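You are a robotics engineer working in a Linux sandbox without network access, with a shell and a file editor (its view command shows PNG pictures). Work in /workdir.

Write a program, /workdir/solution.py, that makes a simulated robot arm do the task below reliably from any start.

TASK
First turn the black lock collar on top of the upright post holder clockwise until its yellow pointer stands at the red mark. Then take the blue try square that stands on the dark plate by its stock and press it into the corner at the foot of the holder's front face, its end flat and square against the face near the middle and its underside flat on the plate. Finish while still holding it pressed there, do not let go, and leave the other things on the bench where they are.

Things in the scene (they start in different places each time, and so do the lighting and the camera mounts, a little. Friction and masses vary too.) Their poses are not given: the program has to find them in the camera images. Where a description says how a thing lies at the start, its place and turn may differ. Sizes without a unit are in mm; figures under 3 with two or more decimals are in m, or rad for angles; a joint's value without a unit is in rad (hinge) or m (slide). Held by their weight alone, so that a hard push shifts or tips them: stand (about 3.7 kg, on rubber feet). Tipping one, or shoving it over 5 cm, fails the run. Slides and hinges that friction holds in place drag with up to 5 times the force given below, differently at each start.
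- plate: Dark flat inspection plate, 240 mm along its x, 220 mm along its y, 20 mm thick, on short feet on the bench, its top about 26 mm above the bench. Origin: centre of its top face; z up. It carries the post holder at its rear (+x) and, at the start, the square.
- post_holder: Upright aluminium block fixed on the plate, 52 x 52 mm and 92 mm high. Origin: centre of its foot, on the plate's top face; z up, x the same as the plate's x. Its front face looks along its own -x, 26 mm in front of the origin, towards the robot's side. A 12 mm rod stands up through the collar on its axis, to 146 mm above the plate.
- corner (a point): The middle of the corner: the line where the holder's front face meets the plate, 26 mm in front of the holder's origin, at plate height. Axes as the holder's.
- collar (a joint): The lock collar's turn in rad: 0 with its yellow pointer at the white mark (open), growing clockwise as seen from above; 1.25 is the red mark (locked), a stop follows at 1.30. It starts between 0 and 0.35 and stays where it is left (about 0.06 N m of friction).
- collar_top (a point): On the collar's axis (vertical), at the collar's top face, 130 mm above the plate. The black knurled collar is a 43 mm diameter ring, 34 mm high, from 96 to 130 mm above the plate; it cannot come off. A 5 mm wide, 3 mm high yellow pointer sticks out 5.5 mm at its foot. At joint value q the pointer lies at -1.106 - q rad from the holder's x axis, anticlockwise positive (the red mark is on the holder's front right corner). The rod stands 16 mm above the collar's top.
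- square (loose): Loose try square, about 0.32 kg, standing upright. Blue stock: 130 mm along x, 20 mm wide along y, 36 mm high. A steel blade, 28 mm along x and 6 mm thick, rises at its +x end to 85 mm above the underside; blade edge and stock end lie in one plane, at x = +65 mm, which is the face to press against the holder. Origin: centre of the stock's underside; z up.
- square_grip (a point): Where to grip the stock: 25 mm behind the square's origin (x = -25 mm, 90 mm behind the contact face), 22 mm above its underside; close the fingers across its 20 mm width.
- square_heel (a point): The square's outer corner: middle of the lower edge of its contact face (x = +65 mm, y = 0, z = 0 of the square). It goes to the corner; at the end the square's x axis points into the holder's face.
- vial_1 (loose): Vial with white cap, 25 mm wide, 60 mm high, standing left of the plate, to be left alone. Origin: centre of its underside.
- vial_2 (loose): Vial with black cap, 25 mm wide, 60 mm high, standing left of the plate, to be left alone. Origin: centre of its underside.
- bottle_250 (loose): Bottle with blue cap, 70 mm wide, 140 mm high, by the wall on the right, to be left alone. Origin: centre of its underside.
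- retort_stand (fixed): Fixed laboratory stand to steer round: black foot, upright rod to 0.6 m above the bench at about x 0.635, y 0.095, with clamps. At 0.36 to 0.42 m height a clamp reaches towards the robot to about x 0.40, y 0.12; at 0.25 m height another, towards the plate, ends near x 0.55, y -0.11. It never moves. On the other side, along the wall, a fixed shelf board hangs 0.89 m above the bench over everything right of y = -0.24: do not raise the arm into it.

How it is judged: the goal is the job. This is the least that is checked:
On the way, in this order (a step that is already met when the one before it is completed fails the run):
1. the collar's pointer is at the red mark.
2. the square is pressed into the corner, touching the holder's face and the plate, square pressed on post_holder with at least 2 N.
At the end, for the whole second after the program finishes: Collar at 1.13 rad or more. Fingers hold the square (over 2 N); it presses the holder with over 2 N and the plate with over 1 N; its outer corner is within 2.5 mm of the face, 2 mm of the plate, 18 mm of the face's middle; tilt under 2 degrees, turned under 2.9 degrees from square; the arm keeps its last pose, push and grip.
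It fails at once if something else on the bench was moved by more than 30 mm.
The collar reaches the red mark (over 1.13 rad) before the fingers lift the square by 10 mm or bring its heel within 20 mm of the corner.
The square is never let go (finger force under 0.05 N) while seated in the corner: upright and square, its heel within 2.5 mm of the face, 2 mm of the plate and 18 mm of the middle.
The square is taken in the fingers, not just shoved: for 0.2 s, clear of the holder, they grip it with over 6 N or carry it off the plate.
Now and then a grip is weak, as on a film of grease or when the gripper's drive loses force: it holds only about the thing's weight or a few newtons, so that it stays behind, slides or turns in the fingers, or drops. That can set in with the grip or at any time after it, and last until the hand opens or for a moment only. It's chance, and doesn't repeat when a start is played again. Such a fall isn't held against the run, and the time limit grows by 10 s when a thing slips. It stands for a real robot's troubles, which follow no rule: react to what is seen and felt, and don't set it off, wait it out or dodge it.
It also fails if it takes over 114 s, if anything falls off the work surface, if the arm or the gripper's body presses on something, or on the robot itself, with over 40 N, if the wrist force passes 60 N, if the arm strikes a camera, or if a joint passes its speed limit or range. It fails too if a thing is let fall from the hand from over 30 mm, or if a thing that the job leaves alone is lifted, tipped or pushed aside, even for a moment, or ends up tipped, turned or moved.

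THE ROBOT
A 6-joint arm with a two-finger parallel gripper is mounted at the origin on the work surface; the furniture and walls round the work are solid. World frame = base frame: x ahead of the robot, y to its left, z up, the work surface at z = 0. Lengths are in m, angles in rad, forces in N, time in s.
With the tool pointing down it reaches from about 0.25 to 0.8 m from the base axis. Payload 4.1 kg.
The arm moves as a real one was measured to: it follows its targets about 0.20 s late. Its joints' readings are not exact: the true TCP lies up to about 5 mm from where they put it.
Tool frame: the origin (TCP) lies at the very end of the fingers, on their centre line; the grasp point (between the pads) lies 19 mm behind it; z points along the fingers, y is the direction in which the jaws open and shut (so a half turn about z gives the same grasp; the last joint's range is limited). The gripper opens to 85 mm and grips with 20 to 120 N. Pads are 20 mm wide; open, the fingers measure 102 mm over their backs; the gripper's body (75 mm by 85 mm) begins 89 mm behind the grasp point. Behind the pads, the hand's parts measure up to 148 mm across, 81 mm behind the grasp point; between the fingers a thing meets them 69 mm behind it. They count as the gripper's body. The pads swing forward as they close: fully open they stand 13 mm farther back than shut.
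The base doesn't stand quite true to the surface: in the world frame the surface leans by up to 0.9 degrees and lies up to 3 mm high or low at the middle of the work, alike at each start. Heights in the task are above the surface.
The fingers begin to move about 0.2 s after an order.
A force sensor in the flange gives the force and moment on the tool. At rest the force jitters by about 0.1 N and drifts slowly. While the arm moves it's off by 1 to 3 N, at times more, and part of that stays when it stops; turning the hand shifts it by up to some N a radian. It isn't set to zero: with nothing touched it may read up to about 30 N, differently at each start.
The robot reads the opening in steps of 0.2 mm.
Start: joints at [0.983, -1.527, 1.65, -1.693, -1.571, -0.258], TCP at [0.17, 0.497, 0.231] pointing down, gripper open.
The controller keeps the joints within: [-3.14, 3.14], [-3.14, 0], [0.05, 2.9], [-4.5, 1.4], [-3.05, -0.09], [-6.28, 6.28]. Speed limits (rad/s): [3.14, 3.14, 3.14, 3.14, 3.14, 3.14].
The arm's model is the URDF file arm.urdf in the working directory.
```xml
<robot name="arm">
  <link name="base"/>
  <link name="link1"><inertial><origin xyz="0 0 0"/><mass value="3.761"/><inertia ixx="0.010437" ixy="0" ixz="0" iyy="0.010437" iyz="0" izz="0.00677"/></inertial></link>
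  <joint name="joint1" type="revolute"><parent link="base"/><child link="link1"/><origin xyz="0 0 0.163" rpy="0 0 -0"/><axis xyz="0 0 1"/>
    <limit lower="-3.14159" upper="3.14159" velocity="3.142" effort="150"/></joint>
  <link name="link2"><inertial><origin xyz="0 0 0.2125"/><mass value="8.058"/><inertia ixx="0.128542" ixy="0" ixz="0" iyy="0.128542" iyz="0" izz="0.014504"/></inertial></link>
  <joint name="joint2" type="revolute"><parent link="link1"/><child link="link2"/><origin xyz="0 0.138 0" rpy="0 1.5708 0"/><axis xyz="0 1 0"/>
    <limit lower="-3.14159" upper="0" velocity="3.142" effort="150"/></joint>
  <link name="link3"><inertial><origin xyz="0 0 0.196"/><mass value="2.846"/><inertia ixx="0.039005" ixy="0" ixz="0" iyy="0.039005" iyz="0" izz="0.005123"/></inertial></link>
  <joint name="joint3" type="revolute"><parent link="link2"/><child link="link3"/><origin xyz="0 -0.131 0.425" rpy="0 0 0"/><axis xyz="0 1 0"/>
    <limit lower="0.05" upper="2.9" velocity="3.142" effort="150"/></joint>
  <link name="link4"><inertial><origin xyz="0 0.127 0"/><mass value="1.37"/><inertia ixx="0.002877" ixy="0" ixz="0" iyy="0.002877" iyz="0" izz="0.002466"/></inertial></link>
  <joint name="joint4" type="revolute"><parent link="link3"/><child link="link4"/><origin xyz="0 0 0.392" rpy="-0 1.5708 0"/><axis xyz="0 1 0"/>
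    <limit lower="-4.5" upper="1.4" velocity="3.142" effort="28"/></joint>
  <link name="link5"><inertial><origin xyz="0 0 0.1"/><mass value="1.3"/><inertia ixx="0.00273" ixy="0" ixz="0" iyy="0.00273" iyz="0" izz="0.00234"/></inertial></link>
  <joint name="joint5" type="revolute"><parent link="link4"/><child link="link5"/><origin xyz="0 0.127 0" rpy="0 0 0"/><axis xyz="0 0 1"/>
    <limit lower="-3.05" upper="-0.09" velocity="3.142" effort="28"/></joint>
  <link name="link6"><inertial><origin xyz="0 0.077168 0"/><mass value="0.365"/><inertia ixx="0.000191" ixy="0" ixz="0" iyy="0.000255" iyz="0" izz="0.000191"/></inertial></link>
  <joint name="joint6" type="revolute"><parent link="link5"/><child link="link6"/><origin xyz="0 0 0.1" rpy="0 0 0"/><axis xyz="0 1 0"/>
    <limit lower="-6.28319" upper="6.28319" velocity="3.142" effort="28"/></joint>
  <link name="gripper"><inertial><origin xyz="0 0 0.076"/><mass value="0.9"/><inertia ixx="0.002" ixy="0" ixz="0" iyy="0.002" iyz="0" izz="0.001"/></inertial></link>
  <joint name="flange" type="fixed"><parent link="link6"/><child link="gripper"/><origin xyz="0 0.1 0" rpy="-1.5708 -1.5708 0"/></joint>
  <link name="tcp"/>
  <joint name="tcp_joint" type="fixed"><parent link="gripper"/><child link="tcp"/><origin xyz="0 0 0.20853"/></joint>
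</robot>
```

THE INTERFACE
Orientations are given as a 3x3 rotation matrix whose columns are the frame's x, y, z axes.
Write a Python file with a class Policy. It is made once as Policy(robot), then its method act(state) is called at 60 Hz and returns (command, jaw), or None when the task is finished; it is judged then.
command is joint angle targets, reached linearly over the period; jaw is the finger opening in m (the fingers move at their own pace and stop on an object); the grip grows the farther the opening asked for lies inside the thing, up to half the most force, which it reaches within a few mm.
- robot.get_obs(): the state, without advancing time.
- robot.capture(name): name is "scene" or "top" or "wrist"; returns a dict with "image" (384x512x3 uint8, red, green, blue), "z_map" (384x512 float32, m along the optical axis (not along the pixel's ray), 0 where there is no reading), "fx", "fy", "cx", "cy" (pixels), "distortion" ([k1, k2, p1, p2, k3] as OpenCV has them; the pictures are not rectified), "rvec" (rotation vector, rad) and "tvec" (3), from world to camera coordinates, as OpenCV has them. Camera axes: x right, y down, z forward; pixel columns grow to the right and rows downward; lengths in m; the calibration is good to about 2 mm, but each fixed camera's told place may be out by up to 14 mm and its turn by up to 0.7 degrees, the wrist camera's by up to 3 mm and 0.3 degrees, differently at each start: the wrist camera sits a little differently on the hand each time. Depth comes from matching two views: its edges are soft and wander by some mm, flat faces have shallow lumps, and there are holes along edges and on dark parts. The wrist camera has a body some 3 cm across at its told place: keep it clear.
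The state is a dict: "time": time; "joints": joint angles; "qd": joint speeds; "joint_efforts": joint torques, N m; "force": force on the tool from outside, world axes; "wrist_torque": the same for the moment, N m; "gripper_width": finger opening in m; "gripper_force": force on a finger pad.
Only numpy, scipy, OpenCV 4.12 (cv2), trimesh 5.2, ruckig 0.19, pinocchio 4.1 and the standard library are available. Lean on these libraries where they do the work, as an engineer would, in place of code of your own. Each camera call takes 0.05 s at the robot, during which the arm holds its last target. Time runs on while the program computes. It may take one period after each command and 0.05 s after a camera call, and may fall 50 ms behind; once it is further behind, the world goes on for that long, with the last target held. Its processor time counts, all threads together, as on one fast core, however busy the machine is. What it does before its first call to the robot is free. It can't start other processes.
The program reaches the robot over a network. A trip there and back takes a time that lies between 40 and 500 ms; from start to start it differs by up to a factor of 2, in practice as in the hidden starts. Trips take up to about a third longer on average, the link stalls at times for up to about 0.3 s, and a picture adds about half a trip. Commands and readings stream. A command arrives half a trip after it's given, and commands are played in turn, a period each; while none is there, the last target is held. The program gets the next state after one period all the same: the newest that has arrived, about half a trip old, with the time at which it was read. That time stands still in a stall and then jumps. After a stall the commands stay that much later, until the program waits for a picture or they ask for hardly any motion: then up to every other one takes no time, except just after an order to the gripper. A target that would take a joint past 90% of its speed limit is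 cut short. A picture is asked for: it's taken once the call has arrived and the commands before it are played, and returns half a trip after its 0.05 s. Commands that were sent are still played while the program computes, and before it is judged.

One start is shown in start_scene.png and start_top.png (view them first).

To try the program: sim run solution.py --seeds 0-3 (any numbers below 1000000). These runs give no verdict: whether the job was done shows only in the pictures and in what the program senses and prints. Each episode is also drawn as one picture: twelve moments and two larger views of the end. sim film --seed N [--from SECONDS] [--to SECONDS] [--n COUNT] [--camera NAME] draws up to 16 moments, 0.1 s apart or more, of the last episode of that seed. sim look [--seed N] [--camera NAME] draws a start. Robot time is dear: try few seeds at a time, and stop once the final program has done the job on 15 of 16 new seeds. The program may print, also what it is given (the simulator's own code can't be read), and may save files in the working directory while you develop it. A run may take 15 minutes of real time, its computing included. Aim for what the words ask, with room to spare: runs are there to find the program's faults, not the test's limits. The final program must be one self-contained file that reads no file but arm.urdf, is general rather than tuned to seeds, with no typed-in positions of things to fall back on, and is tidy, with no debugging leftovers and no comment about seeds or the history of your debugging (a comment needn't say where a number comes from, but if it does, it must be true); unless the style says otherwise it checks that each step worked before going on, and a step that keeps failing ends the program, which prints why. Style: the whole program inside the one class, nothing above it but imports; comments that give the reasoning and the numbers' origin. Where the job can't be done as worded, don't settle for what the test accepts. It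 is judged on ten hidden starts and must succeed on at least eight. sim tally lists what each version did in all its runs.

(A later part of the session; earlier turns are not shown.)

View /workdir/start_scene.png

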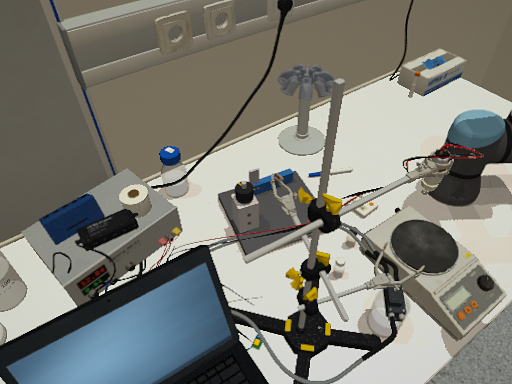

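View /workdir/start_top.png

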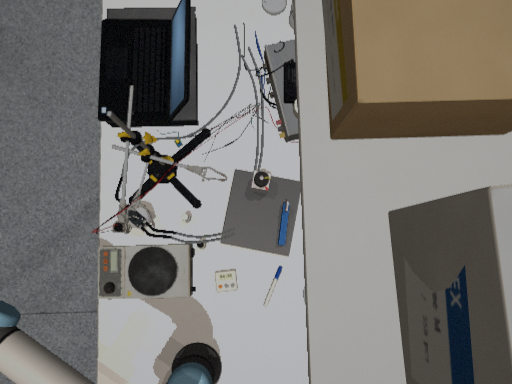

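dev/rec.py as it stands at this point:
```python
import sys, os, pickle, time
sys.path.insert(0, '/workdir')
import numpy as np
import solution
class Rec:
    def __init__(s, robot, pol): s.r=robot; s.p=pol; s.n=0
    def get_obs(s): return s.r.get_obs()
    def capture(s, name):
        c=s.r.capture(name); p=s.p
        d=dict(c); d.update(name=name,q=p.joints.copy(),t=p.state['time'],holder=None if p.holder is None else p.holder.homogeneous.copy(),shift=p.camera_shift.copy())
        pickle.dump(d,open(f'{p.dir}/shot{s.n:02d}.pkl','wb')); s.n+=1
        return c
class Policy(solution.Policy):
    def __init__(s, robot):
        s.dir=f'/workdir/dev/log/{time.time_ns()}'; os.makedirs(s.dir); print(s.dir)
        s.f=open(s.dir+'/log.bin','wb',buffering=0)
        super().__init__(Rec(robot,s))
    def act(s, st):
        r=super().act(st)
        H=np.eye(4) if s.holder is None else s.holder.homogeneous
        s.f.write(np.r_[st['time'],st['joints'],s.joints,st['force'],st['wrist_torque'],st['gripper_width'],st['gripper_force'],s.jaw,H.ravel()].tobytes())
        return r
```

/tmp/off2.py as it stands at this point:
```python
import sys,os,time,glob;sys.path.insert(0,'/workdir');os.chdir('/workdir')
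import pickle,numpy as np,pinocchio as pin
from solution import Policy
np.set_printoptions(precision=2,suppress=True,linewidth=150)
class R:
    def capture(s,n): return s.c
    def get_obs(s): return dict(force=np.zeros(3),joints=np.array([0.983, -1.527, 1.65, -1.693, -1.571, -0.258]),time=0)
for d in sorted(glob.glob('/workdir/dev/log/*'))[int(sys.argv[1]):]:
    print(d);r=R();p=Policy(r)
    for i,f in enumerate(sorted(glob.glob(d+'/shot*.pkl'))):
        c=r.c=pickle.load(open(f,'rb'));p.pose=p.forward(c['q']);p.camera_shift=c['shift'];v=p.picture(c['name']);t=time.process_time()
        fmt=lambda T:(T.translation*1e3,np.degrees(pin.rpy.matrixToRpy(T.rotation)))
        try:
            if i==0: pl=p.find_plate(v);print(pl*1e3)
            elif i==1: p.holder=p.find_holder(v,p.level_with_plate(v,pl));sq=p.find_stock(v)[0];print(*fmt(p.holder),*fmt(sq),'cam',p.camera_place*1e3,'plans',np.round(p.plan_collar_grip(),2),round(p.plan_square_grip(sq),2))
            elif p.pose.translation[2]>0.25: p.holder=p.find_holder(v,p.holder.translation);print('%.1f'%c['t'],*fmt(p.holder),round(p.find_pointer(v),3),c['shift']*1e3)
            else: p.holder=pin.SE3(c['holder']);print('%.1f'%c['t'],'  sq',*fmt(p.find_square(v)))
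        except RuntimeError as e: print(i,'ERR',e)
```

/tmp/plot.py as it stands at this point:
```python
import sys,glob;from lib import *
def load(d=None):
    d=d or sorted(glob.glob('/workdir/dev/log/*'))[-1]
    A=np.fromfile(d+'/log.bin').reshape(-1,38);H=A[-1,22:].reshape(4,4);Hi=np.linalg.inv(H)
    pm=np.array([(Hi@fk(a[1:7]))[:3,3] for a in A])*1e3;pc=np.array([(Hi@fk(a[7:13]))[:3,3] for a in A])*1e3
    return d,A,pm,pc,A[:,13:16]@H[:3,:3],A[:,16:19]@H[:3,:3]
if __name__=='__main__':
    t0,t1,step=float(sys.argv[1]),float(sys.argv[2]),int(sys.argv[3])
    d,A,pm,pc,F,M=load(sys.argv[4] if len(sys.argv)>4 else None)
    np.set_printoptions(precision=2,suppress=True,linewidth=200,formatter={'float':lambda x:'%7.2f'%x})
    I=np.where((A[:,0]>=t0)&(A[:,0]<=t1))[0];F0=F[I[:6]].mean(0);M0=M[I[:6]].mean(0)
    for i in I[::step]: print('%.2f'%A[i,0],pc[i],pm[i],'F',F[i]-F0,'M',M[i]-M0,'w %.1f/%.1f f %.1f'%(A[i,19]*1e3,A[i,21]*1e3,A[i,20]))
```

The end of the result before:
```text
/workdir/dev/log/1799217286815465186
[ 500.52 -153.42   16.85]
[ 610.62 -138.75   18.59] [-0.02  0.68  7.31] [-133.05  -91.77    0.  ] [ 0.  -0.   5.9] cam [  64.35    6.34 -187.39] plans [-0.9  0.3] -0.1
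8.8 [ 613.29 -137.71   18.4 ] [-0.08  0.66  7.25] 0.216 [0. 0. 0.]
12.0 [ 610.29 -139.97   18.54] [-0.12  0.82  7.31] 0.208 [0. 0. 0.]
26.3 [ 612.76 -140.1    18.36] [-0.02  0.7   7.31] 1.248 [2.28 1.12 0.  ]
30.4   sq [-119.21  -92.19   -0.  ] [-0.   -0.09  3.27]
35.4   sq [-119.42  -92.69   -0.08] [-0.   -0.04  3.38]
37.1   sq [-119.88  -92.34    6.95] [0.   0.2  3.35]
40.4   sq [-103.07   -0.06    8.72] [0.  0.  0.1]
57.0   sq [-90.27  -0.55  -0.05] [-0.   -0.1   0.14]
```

```bash
cd /workdir && for s in 8 10 20; do sim run dev/rec.py --seeds $s; done; OMP_NUM_THREADS=1 python /tmp/off2.py 1
```

```text
seed 8: ran (54.78 s, 0.32 s of it while the program computed)
  peaks (forces smoothed over 0.04 s; joint_speed as a share of its limit): {'wrist_N': 21.51, 'joint_speed': 0.46}
  printed:
    /workdir/dev/log/1799217767996042280
    The collar is locked at 1.25 rad.
    The square is seated: heel [ 0.6 -0.1  0. ] mm from the corner, tilt -0.0 and turn 0.1 degrees, 11.9 N on the holder and 13.0 N on the plate.
seed 8 drawn, picture: /workdir/pics/film_4_8.png
1 run
seed 10: ran (59.59 s, 0.38 s of it while the program computed)
  peaks (forces smoothed over 0.04 s; joint_speed as a share of its limit): {'wrist_N': 18.93, 'joint_speed': 0.44}
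  printed:
    /workdir/dev/log/1799217863586013065
    The collar is locked at 1.26 rad.
    The square is seated: heel [ 1.2 -0.3  0. ] mm from the corner, tilt -0.2 and turn 0.1 degrees, 11.8 N on the holder and 12.9 N on the plate.
seed 10 drawn, picture: /workdir/pics/film_5_10.png
1 run
seed 20: ran (57.19 s, 0.22 s of it while the program computed)
  peaks (forces smoothed over 0.04 s; joint_speed as a share of its limit): {'wrist_N': 20.84, 'joint_speed': 0.46}
  printed:
    /workdir/dev/log/1799217964622249490
    The collar is locked at 1.26 rad.
    The square is seated: heel [ 1.2 -0.3  0.1] mm from the corner, tilt -0.1 and turn -0.0 degrees, 12.0 N on the holder and 13.0 N on the plate.
seed 20 drawn, picture: /workdir/pics/film_6_20.png
1 run
/workdir/dev/log/1799217767996042280
[ 475.79 -196.07   29.95]
[ 585.21 -169.34   19.13] [-0.29  0.62  2.32] [-100.67  -92.52    0.  ] [ 0.   -0.    5.14] cam [  64.35    6.34 -187.39] plans [-1.2  0.2] 0.0
9.8 [ 585.93 -165.86   19.22] [0.02 0.76 2.38] 0.033 [0. 0. 0.]
13.3 [ 584.54 -168.45   19.02] [-0.2   0.77  2.38] 0.049 [0. 0. 0.]
26.4 [ 586.53 -167.91   19.1 ] [-0.08  0.81  2.38] 1.252 [ 1.63 -1.29  0.  ]
31.2   sq [-91.65 -93.15   0.04] [-0.   -0.31  1.68]
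36.2   sq [-91.61 -92.26   5.06] [0.01 0.16 1.27]
39.2   sq [-103.02   -0.1     6.68] [-0.   -0.06 -0.05]
52.6   sq [-90.4   -0.28  -0.04] [-0.   -0.04  0.12]
/workdir/dev/log/1799217863586013065
[ 487.55 -262.68   19.84]
[ 585.07 -317.94   19.44] [ -0.13   0.58 -15.55] [-111.17  -96.37    0.  ] [ 0.   -0.   26.45] cam [  64.35    6.34 -187.39] plans [-1.2  0. ] 0.0
10.8 [ 590.26 -319.56   19.99] [ -0.36   0.42 -15.72] 0.153 [0. 0. 0.]
14.4 [ 586.65 -317.41   19.76] [ -0.13   0.51 -15.67] 0.153 [0. 0. 0.]
27.8 [ 587.35 -320.12   19.91] [ -0.28   0.41 -15.61] 1.258 [2.4  1.77 0.  ]
33.1   sq [-109.14  -99.13    0.01] [-0.   -0.46 21.72]
38.5   sq [-109.44  -99.89    4.94] [ 0.01  0.14 21.92]
41.7   sq [-103.08   -0.15    6.54] [-0.01 -0.1   0.01]
57.0   sq [-89.82  -0.33  -0.16] [-0.01 -0.16  0.06]
/workdir/dev/log/1799217964622249490
[ 508.78 -235.89   37.81]
[ 612.56 -219.3    19.59] [-0.14  0.72 -4.95] [-127.23 -105.04    0.  ] [ 0.   -0.   28.91] cam [  64.35    6.34 -187.39] plans [-0.9  0. ] 0.0
10.2 [ 614.07 -216.4    19.56] [-0.03  0.55 -5.01] 0.244 [0. 0. 0.]
13.6 [ 612.75 -218.69   19.43] [-0.09  0.8  -4.95] 0.244 [0. 0. 0.]
26.3 [ 614.43 -218.28   19.49] [-0.05  0.58 -4.89] 1.261 [ 1.68 -0.83  0.  ]
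31.3   sq [-114.51  -99.73    0.04] [-0.   -0.22 27.86]
36.8   sq [-114.41 -100.04    5.26] [ 0.01  0.13 27.91]
40.0   sq [-103.15   -0.12    6.87] [-0.   -0.05  0.13]
54.8   sq [-89.78  -0.3   -0.01] [-0.   -0.07 -0.02]
```

View /workdir/pics/film_5_10.png

```bash
cd /tmp; cat > sheet.py <<'E'
import sys,glob,pickle,cv2,numpy as np
rows=[]
for d in sorted(glob.glob('/workdir/dev/log/*'))[int(sys.argv[1]):]:
    fs=sorted(glob.glob(d+'/shot*.pkl'))
    rows.append(np.hstack([pickle.load(open(fs[i],'rb'))['image'][...,::-1] for i in (1,4,5,-1)]))
cv2.imwrite('/tmp/a.png',np.vstack(rows))
E
python sheet.py 1; python plot.py 42 60 15 /workdir/dev/log/1799217863586013065;  python plot.py 14.5 41 24 /workdir/dev/log/1799217863586013065
```

View /tmp/a.png

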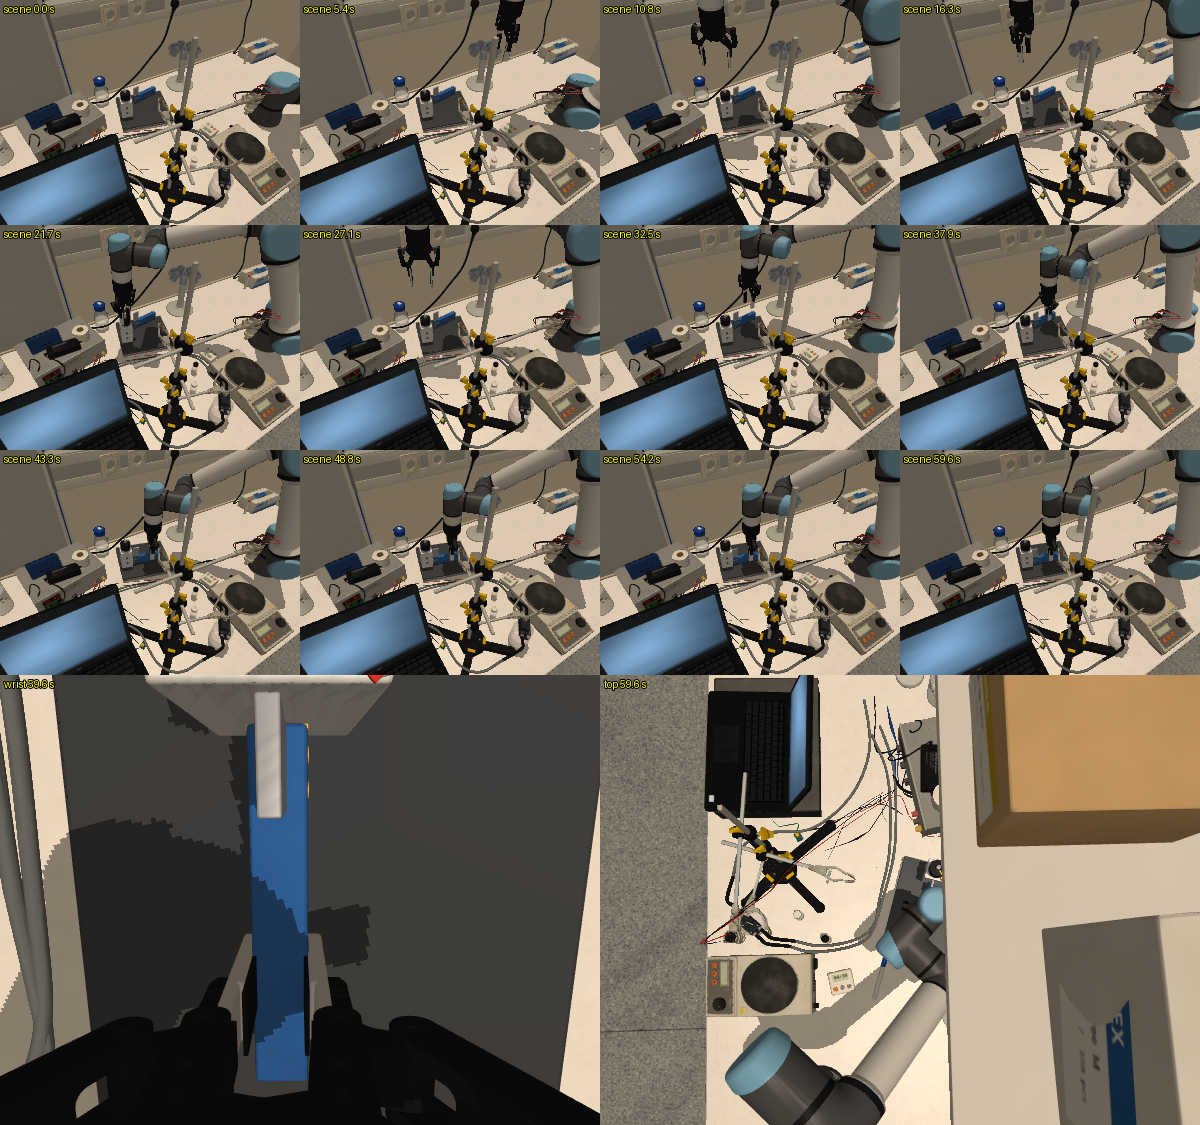

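```text
42.33 [-127.44    0.68   15.00] [-127.74    0.82   14.67] F [  -0.08   -0.13    0.12] M [  -0.01   -0.01   -0.01] w 17.1/10.0 f 58.8
42.58 [-123.24    0.76   15.02] [-127.73    0.83   14.68] F [   0.24   -0.13   -0.23] M [  -0.01    0.00   -0.01] w 17.1/10.0 f 58.8
42.81 [-118.57    0.83   15.04] [-127.67    0.83   14.69] F [  -0.12    0.20    0.04] M [   0.01    0.01    0.01] w 17.1/10.0 f 58.8
43.07 [-118.37    0.84   15.04] [-125.34    0.84   14.68] F [  -0.70    0.14    0.40] M [  -0.01    0.01   -0.01] w 17.1/10.0 f 58.8
43.33 [-118.37    0.84   15.04] [-120.62    0.95   14.69] F [  -0.15    0.59    0.09] M [  -0.00   -0.04   -0.01] w 17.1/10.0 f 58.8
43.58 [-118.37    0.84   15.04] [-118.82    0.98   14.73] F [  -0.44    0.30    0.39] M [  -0.01   -0.03   -0.03] w 17.1/10.0 f 58.8
43.81 [-118.37    0.84   15.04] [-118.65    0.97   14.72] F [  -0.17    0.34    0.14] M [  -0.01   -0.01   -0.02] w 17.1/10.0 f 58.8
44.08 [-118.37    0.84   14.54] [-118.63    0.98   14.72] F [  -0.32    0.27    0.09] M [  -0.01   -0.00   -0.02] w 17.1/10.0 f 58.8
44.33 [-118.37    0.84   14.28] [-118.61    0.95   14.72] F [  -0.26    0.34    0.17] M [  -0.01   -0.02   -0.03] w 17.1/10.0 f 58.8
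44.58 [-118.37    0.84   14.02] [-118.62    0.99   14.38] F [  -0.38    0.30    0.20] M [  -0.02   -0.01   -0.02] w 17.1/10.0 f 58.8
44.83 [-118.37    0.84   13.63] [-118.66    1.01   13.99] F [   0.01    0.41    0.43] M [  -0.02   -0.01   -0.03] w 17.1/10.0 f 58.8
45.04 [-118.37    0.84   13.49] [-118.62    0.94   13.87] F [  -0.20    0.46    0.29] M [  -0.02   -0.01   -0.02] w 17.1/10.0 f 58.8
45.33 [-118.37    0.84   13.12] [-118.62    0.98   13.48] F [   0.02    0.38    0.23] M [  -0.02   -0.01   -0.03] w 17.1/10.0 f 58.8
45.58 [-118.37    0.84   12.85] [-118.64    0.97   13.21] F [  -0.09    0.43    0.36] M [  -0.02   -0.02   -0.02] w 17.1/10.0 f 58.8
45.83 [-118.37    0.84   12.59] [-118.63    0.99   12.93] F [   0.10    0.57    0.31] M [  -0.00   -0.01   -0.00] w 17.1/10.0 f 58.8
46.05 [-118.37    0.84   12.26] [-118.62    0.98   12.65] F [  -0.28    0.41    0.27] M [  -0.01   -0.01   -0.02] w 17.1/10.0 f 58.8
46.33 [-118.37    0.84   12.01] [-118.61    0.96   12.39] F [  -0.04    0.34    0.46] M [  -0.02    0.01    0.00] w 17.1/10.0 f 58.8
46.58 [-118.37    0.84   11.67] [-118.65    0.97   12.05] F [   0.10    0.35    0.41] M [  -0.02   -0.00   -0.01] w 17.1/10.0 f 58.8
46.81 [-118.37    0.84   11.39] [-118.65    0.98   11.76] F [  -0.16    0.41    0.45] M [  -0.02   -0.00   -0.01] w 17.1/10.0 f 58.8
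47.04 [-118.37    0.84   11.17] [-118.63    0.95   11.55] F [   0.06    0.62    0.40] M [  -0.02    0.01   -0.01] w 17.1/10.0 f 58.8
47.33 [-118.37    0.84   10.79] [-118.64    0.98   11.17] F [  -0.05    0.44    0.24] M [  -0.02   -0.01   -0.01] w 17.1/10.0 f 58.8
47.58 [-118.37    0.84   10.54] [-118.64    0.94   10.91] F [   0.06    0.76    0.21] M [  -0.02   -0.01   -0.02] w 17.1/10.0 f 58.8
47.80 [-118.37    0.84   10.27] [-118.66    0.95   10.60] F [  -0.15    0.38    0.72] M [  -0.03    0.01   -0.02] w 17.1/10.0 f 58.8
48.08 [-118.37    0.84    9.95] [-118.63    0.95   10.33] F [  -0.32    0.52    0.64] M [  -0.03   -0.01   -0.01] w 17.1/10.0 f 58.8
48.33 [-118.37    0.84    9.67] [-118.63    0.96   10.05] F [  -0.30    0.63    0.59] M [  -0.02    0.00   -0.02] w 17.1/10.0 f 58.8
48.58 [-118.37    0.84    9.36] [-118.63    0.95    9.72] F [  -0.26    0.53    0.47] M [  -0.05   -0.00   -0.02] w 17.1/10.0 f 58.8
48.82 [-118.37    0.84    9.10] [-118.62    0.98    9.48] F [  -0.05    0.60    0.46] M [  -0.03   -0.00   -0.01] w 17.1/10.0 f 58.8
49.08 [-118.37    0.84    8.77] [-118.63    0.99    9.15] F [   0.03    0.52    0.79] M [  -0.03   -0.01   -0.03] w 17.1/10.0 f 58.8
49.33 [-118.37    0.84    8.50] [-118.64    0.97    8.88] F [  -0.07    0.44    0.76] M [  -0.03   -0.00   -0.02] w 17.1/10.0 f 58.8
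49.57 [-118.37    0.84    8.22] [-118.63    0.97    8.59] F [  -0.12    0.58    0.59] M [  -0.03   -0.00   -0.01] w 17.1/10.0 f 58.8
49.80 [-118.37    0.84    7.95] [-118.64    0.99    8.31] F [  -0.02    0.54    0.57] M [  -0.02    0.01   -0.01] w 17.1/10.0 f 58.8
50.04 [-118.37    0.84    7.68] [-118.65    0.95    8.05] F [  -0.09    0.72    0.85] M [  -0.03   -0.01   -0.01] w 17.1/10.0 f 58.8
50.31 [-118.37    0.84    7.52] [-118.52    0.91    7.90] F [  -0.65    0.81    3.80] M [   0.04    0.12   -0.01] w 17.1/10.0 f 59.1
50.58 [-118.04    0.84    7.52] [-118.35    0.81    7.89] F [  -1.25    1.30    6.90] M [   0.14    0.30   -0.01] w 17.1/10.0 f 59.4
50.83 [-117.54    0.84    7.52] [-118.24    0.76    7.84] F [  -1.37    1.35    8.96] M [   0.20    0.40   -0.02] w 17.1/10.0 f 59.7
51.08 [-117.33    0.84    7.52] [-118.08    0.76    7.83] F [  -1.62    1.16    9.24] M [   0.16    0.43   -0.02] w 17.1/10.0 f 59.7
51.32 [-116.86    0.84    7.52] [-117.62    0.70    7.86] F [  -1.90    0.77    9.08] M [   0.05    0.45   -0.02] w 17.1/10.0 f 59.7
51.58 [-116.53    0.84    7.52] [-117.29    0.68    7.84] F [  -1.71    0.63    9.09] M [   0.01    0.46   -0.02] w 17.1/10.0 f 59.7
51.83 [-116.16    0.84    7.52] [-116.87    0.68    7.89] F [  -1.88    0.87    9.21] M [   0.02    0.45   -0.03] w 17.1/10.0 f 59.7
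52.08 [-115.78    0.84    7.52] [-116.53    0.68    7.84] F [  -1.78    0.69    9.17] M [   0.03    0.45   -0.02] w 17.1/10.0 f 59.7
52.33 [-115.43    0.84    7.52] [-116.19    0.65    7.86] F [  -1.73    0.45    9.37] M [  -0.00    0.45   -0.01] w 17.1/10.0 f 59.7
52.58 [-115.04    0.84    7.52] [-115.76    0.67    7.88] F [  -1.88    0.52    9.30] M [   0.02    0.46   -0.01] w 17.1/10.0 f 59.7
52.80 [-114.73    0.84    7.52] [-115.48    0.69    7.86] F [  -1.81    0.71    9.19] M [   0.01    0.45   -0.03] w 17.1/10.0 f 59.7
53.07 [-114.33    0.84    7.52] [-115.09    0.66    7.85] F [  -1.76    0.79    9.19] M [   0.01    0.44   -0.02] w 17.1/10.0 f 59.7
53.32 [-114.20    0.84    7.52] [-114.96    0.66    7.85] F [  -5.47    1.16   12.16] M [   0.16    1.51   -0.02] w 17.1/10.0 f 60.0
53.58 [-114.17    0.84    7.52] [-114.86    0.63    7.84] F [ -10.10    1.80   15.31] M [   0.34    2.80   -0.02] w 17.1/10.0 f 60.3
53.83 [-114.17    0.84    7.52] [-114.86    0.67    7.79] F [ -12.89    2.26   16.97] M [   0.44    3.53   -0.00] w 17.1/10.0 f 60.4
54.08 [-114.17    0.84    7.52] [-114.80    0.67    7.83] F [ -13.37    2.33   17.28] M [   0.45    3.69   -0.02] w 17.1/10.0 f 60.5
54.33 [-114.17    0.84    7.52] [-114.80    0.65    7.86] F [ -13.46    2.34   17.33] M [   0.44    3.71   -0.01] w 17.1/10.0 f 60.5
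54.58 [-114.05    0.91    7.79] [-114.82    0.65    7.84] F [ -13.42    2.20   17.26] M [   0.43    3.73   -0.02] w 17.1/10.0 f 60.5
54.83 [-114.03    0.92    7.84] [-114.83    0.65    7.82] F [ -13.51    2.37   17.40] M [   0.45    3.70   -0.02] w 17.1/10.0 f 60.5
55.08 [-114.03    0.92    7.84] [-114.82    0.70    7.85] F [ -12.73    1.18   14.41] M [   0.18    3.48   -0.01] w 17.1/10.0 f 60.3
55.31 [-114.03    0.92    7.84] [-114.82    0.70    7.86] F [ -12.06    0.61   13.06] M [   0.03    3.36   -0.03] w 17.1/10.0 f 60.1
55.58 [-114.03    0.92    7.84] [-114.80    0.68    7.90] F [ -12.31    0.69   12.99] M [   0.00    3.35   -0.03] w 17.1/10.0 f 60.1
55.82 [-114.03    0.92    7.84] [-114.84    0.69    7.87] F [ -12.19    0.68   13.01] M [   0.02    3.35   -0.01] w 17.1/10.0 f 60.1
56.08 [-114.03    0.92    7.84] [-114.83    0.67    7.89] F [ -12.09    0.78   13.04] M [   0.02    3.36   -0.01] w 17.1/10.0 f 60.1
56.33 [-114.03    0.92    7.84] [-114.82    0.72    7.89] F [ -12.03    0.84   12.92] M [   0.03    3.35   -0.01] w 17.1/10.0 f 60.1
56.57 [-114.03    0.92    7.84] [-114.83    0.74    7.85] F [ -12.07    0.75   12.90] M [   0.01    3.35   -0.02] w 17.1/10.0 f 60.1
56.83 [-114.03    0.92    7.84] [-114.80    0.72    7.90] F [ -12.25    0.79   13.05] M [   0.02    3.36   -0.01] w 17.1/10.0 f 60.1
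57.04 [-114.03    0.92    7.84] [-114.80    0.70    7.91] F [ -12.19    0.64   12.85] M [   0.03    3.35   -0.01] w 17.1/10.0 f 60.1
15.15 [ -53.57   33.56  294.07] [ -53.60   33.59  294.03] F [   0.03    0.15    0.01] M [  -0.00    0.00   -0.01] w 85.0/63.0 f 0.0
15.54 [ -22.01   13.47  297.58] [ -53.60   33.59  294.06] F [  -0.04   -0.23    0.01] M [   0.01   -0.01   -0.00] w 85.0/63.0 f 0.0
15.96 [   0.59   -0.91  300.07] [ -43.82   27.44  295.42] F [  -1.14    0.40    0.26] M [   0.07    0.06   -0.01] w 63.0/63.0 f 0.0
16.34 [   0.51   -0.81  257.19] [  -5.61    2.99  299.40] F [   0.02   -0.57   -0.22] M [   0.02   -0.05   -0.05] w 63.0/63.0 f 0.0
16.74 [   0.36   -0.58  167.20] [   0.64   -0.91  289.29] F [  -0.21   -0.05    2.11] M [   0.08    0.04   -0.04] w 63.0/63.0 f 0.0
17.12 [   0.34   -0.55  153.24] [   1.18   -1.00  215.96] F [  -1.53   -1.01    0.84] M [   0.08    0.02   -0.02] w 63.0/63.0 f 0.0
17.56 [   0.30   -0.49  130.35] [   0.32   -0.54  157.65] F [   0.01    0.06   -0.14] M [   0.10    0.03   -0.04] w 63.0/63.0 f 0.0
17.95 [   0.26   -0.43  107.11] [   0.39   -0.55  142.10] F [   0.42   -1.03    0.97] M [   0.08    0.04   -0.01] w 63.0/63.0 f 0.0
18.32 [   0.25   -0.42  104.85] [   0.31   -0.50  121.03] F [  -0.92   -0.95    0.63] M [   0.09    0.02   -0.03] w 63.0/63.0 f 0.0
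18.75 [   0.25   -0.42  104.85] [   0.22   -0.39  105.40] F [  -0.31   -0.47    0.17] M [   0.09    0.03   -0.02] w 63.0/63.0 f 0.0
19.15 [   0.25   -0.42  104.85] [   0.25   -0.40  104.85] F [  -0.50   -0.75    0.57] M [   0.09    0.02   -0.02] w 63.0/55.9 f 0.0
19.54 [   0.25   -0.42  104.85] [   0.27   -0.44  104.89] F [  -0.59   -0.68    0.69] M [   0.08    0.03   -0.03] w 62.7/43.7 f 0.0
19.95 [   0.25   -0.42  104.85] [   0.24   -0.43  104.83] F [  -0.28   -0.71    0.63] M [   0.08    0.04   -0.03] w 50.2/33.0 f 0.0
20.35 [   0.25   -0.42  104.85] [   0.35   -0.52  105.44] F [  -3.77    0.48    7.85] M [   0.36    1.09   -0.06] w 39.4/33.0 f 57.9
20.74 [   0.25   -0.42  104.85] [   0.33   -0.48  105.46] F [  -3.45    0.18    7.47] M [   0.32    0.98   -0.05] w 39.2/33.0 f 59.7
21.15 [   0.25   -0.42  104.85] [   0.30   -0.50  105.44] F [  -3.51    0.31    7.09] M [   0.29    0.98    0.00] w 39.2/33.0 f 59.8
21.56 [   0.25   -0.42  104.85] [   0.32   -0.50  105.47] F [  -2.81    0.68    7.29] M [   0.31    0.97    0.24] w 39.2/33.0 f 59.7
21.93 [   0.25   -0.42  104.85] [   0.34   -0.46  105.47] F [  -2.73   -0.40    7.17] M [   0.39    0.92    0.23] w 39.2/33.0 f 59.6
22.36 [   0.25   -0.42  104.85] [   0.37   -0.47  105.49] F [  -2.53    0.14    7.89] M [   0.51    0.87    0.26] w 39.2/33.0 f 59.7
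22.75 [   0.25   -0.42  104.85] [   0.38   -0.46  105.47] F [  -1.49   -0.19    7.26] M [   0.56    0.77    0.31] w 39.2/33.0 f 59.7
23.15 [   0.25   -0.42  104.85] [   0.40   -0.44  105.50] F [  -1.83   -0.46    7.10] M [   0.64    0.66    0.36] w 39.2/33.0 f 59.7
23.54 [   0.25   -0.42  104.85] [   0.41   -0.46  105.46] F [  -1.33   -1.02    7.06] M [   0.68    0.54    0.43] w 39.2/33.0 f 59.7
23.95 [   0.25   -0.42  104.85] [   0.43   -0.45  105.50] F [  -1.28   -1.00    6.55] M [   0.68    0.52    0.44] w 39.2/33.0 f 59.7
24.35 [   0.25   -0.42  104.85] [   0.42   -0.45  105.47] F [  -1.42   -0.73    6.72] M [   0.69    0.50    0.42] w 39.2/63.0 f 59.7
24.76 [   0.25   -0.42  104.85] [   0.22   -0.41  104.80] F [   0.53   -1.64    0.61] M [   0.44   -0.09    0.17] w 52.7/63.0 f 0.0
25.16 [   0.29   -0.48  127.35] [   0.26   -0.41  104.86] F [   0.53   -1.77    0.50] M [   0.43   -0.09    0.18] w 63.0/63.0 f 0.0
25.55 [   0.48   -0.75  234.51] [   0.16   -0.38  107.71] F [   0.97   -1.87   -1.33] M [   0.43   -0.10    0.16] w 63.0/63.0 f 0.0
25.96 [   0.59   -0.91  299.00] [   1.03   -0.88  174.59] F [   1.20   -2.57   -0.98] M [   0.42   -0.09    0.17] w 63.0/63.0 f 0.0
26.27 [   3.89   13.28  298.72] [   1.57   -1.27  257.52] F [  -0.46   -2.21    0.54] M [   0.41   -0.10    0.17] w 63.0/63.0 f 0.0
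26.72 [  14.97   61.01  294.09] [   0.68   -0.89  299.10] F [   0.78   -1.97   -0.26] M [   0.40   -0.09    0.17] w 63.0/63.0 f 0.0
27.12 [  15.22   62.08  293.98] [   6.85   25.43  297.51] F [   0.58   -2.35    0.33] M [   0.43   -0.07    0.19] w 63.0/63.0 f 0.0
27.52 [  15.22   62.08  293.98] [  14.84   60.37  294.19] F [   0.32   -1.77    0.49] M [   0.45   -0.07    0.15] w 63.0/63.0 f 0.0
28.63 [  13.18   59.76  294.05] [  15.24   62.03  293.98] F [   0.60   -2.15    0.29] M [   0.43   -0.08    0.17] w 63.0/50.0 f 0.0
29.04 [ -11.99   31.07  294.83] [  15.04   61.84  293.99] F [   0.79   -1.98   -0.14] M [   0.45   -0.08    0.17] w 61.5/50.0 f 0.0
29.44 [ -44.81   -6.34  295.85] [   3.33   48.44  294.31] F [   1.43    0.18   -1.18] M [   0.41   -0.06    0.08] w 50.0/50.0 f 0.0
29.83 [ -77.63  -43.75  296.88] [ -26.77   13.91  295.34] F [  -0.02   -0.76    0.83] M [   0.23    0.04   -0.02] w 50.0/50.0 f 0.0
30.24 [-110.45  -81.16  297.90] [ -60.25  -24.23  296.37] F [   1.28    0.66   -1.19] M [   0.06    0.02   -0.02] w 50.0/50.0 f 0.0
30.64 [-132.62 -106.43  298.59] [ -93.05  -61.61  297.38] F [   0.25    0.86   -1.41] M [  -0.08   -0.07    0.09] w 50.0/50.0 f 0.0
31.03 [-133.55 -107.50  289.98] [-123.04  -95.76  298.34] F [  -0.70   -0.30   -0.54] M [  -0.20   -0.16    0.31] w 50.0/50.0 f 0.0
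31.43 [-133.55 -107.50  198.29] [-133.13 -107.10  298.41] F [  -0.95   -0.22    0.26] M [  -0.19   -0.22    0.39] w 50.0/50.0 f 0.0
31.82 [-133.55 -107.50   95.15] [-133.04 -107.90  259.59] F [  -1.79   -0.67    1.28] M [  -0.19   -0.26    0.38] w 50.0/50.0 f 0.0
32.23 [-133.55 -107.50   78.00] [-132.71 -108.20  150.07] F [  -1.91   -0.84   -0.47] M [  -0.19   -0.25    0.39] w 50.0/50.0 f 0.0
32.64 [-133.55 -107.50   78.00] [-133.58 -107.50   82.72] F [  -1.85   -0.30    0.14] M [  -0.19   -0.24    0.37] w 50.0/50.0 f 0.0
33.01 [-133.55 -107.50   78.00] [-133.54 -107.52   78.15] F [  -1.62   -0.66    0.84] M [  -0.20   -0.24    0.37] w 50.0/50.0 f 0.0
34.08 [-133.20 -107.76   57.47] [-133.54 -107.52   77.99] F [  -1.74   -0.66    0.91] M [  -0.20   -0.25    0.38] w 50.0/50.0 f 0.0
34.47 [-132.67 -108.16   25.90] [-133.38 -107.62   71.76] F [  -1.59   -0.58    1.16] M [  -0.18   -0.25    0.38] w 50.0/50.0 f 0.0
34.88 [-132.36 -108.38    8.00] [-132.87 -108.04   41.83] F [  -1.21   -1.72    0.34] M [  -0.19   -0.23    0.35] w 50.0/50.0 f 0.0
35.29 [-132.36 -108.38    8.00] [-132.45 -108.30   12.44] F [  -1.52   -0.49   -0.01] M [  -0.18   -0.23    0.33] w 50.0/50.0 f 0.0
35.67 [-132.36 -108.38    8.00] [-132.39 -108.32    8.06] F [  -1.29   -0.41    0.77] M [  -0.19   -0.21    0.33] w 50.0/50.0 f 0.0
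36.09 [-132.36 -108.38    8.00] [-132.36 -108.38    8.01] F [  -1.49   -0.74    0.81] M [  -0.19   -0.21    0.34] w 50.0/33.7 f 0.0
36.48 [-132.36 -108.38    8.00] [-132.34 -108.38    8.00] F [  -1.51   -0.49    0.86] M [  -0.16   -0.20    0.34] w 43.1/17.5 f 0.0
36.88 [-132.36 -108.38    8.00] [-132.37 -108.40    8.01] F [  -1.51   -0.47    0.82] M [  -0.19   -0.21    0.34] w 27.2/10.0 f 0.0
37.28 [-132.36 -108.38    8.00] [-132.23 -108.52    8.34] F [  -2.61    0.07    5.46] M [   0.08    0.08    0.34] w 17.1/10.0 f 59.2
37.69 [-132.36 -108.38   13.65] [-132.20 -108.51    8.34] F [  -2.55    0.22    5.41] M [   0.06    0.08    0.36] w 17.1/10.0 f 59.2
38.08 [-132.36 -108.38   14.00] [-132.62 -108.20    9.26] F [  -1.91   -0.74   -3.73] M [  -0.19   -0.13    0.34] w 17.1/10.0 f 58.8
39.12 [-132.36 -108.36   14.00] [-132.57 -108.22   13.68] F [  -1.65   -0.66   -3.83] M [  -0.17   -0.15    0.33] w 17.1/10.0 f 58.8
39.52 [-131.31  -84.98   14.21] [-132.57 -108.19   13.68] F [  -1.57   -0.63   -3.72] M [  -0.18   -0.15    0.33] w 17.1/10.0 f 58.8
39.92 [-129.88  -53.19   14.50] [-132.18  -98.79   13.69] F [  -1.78   -0.94   -3.36] M [  -0.24   -0.11    0.32] w 17.1/10.0 f 58.8
40.33 [-128.45  -21.40   14.79] [-130.83  -70.33   14.01] F [  -0.26   -0.25   -3.50] M [  -0.18   -0.08    0.29] w 17.1/10.0 f 58.8
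40.69 [-127.46    0.68   15.00] [-129.54  -41.27   14.26] F [  -1.19   -0.92   -2.31] M [  -0.13   -0.04    0.21] w 17.1/10.0 f 58.8
```

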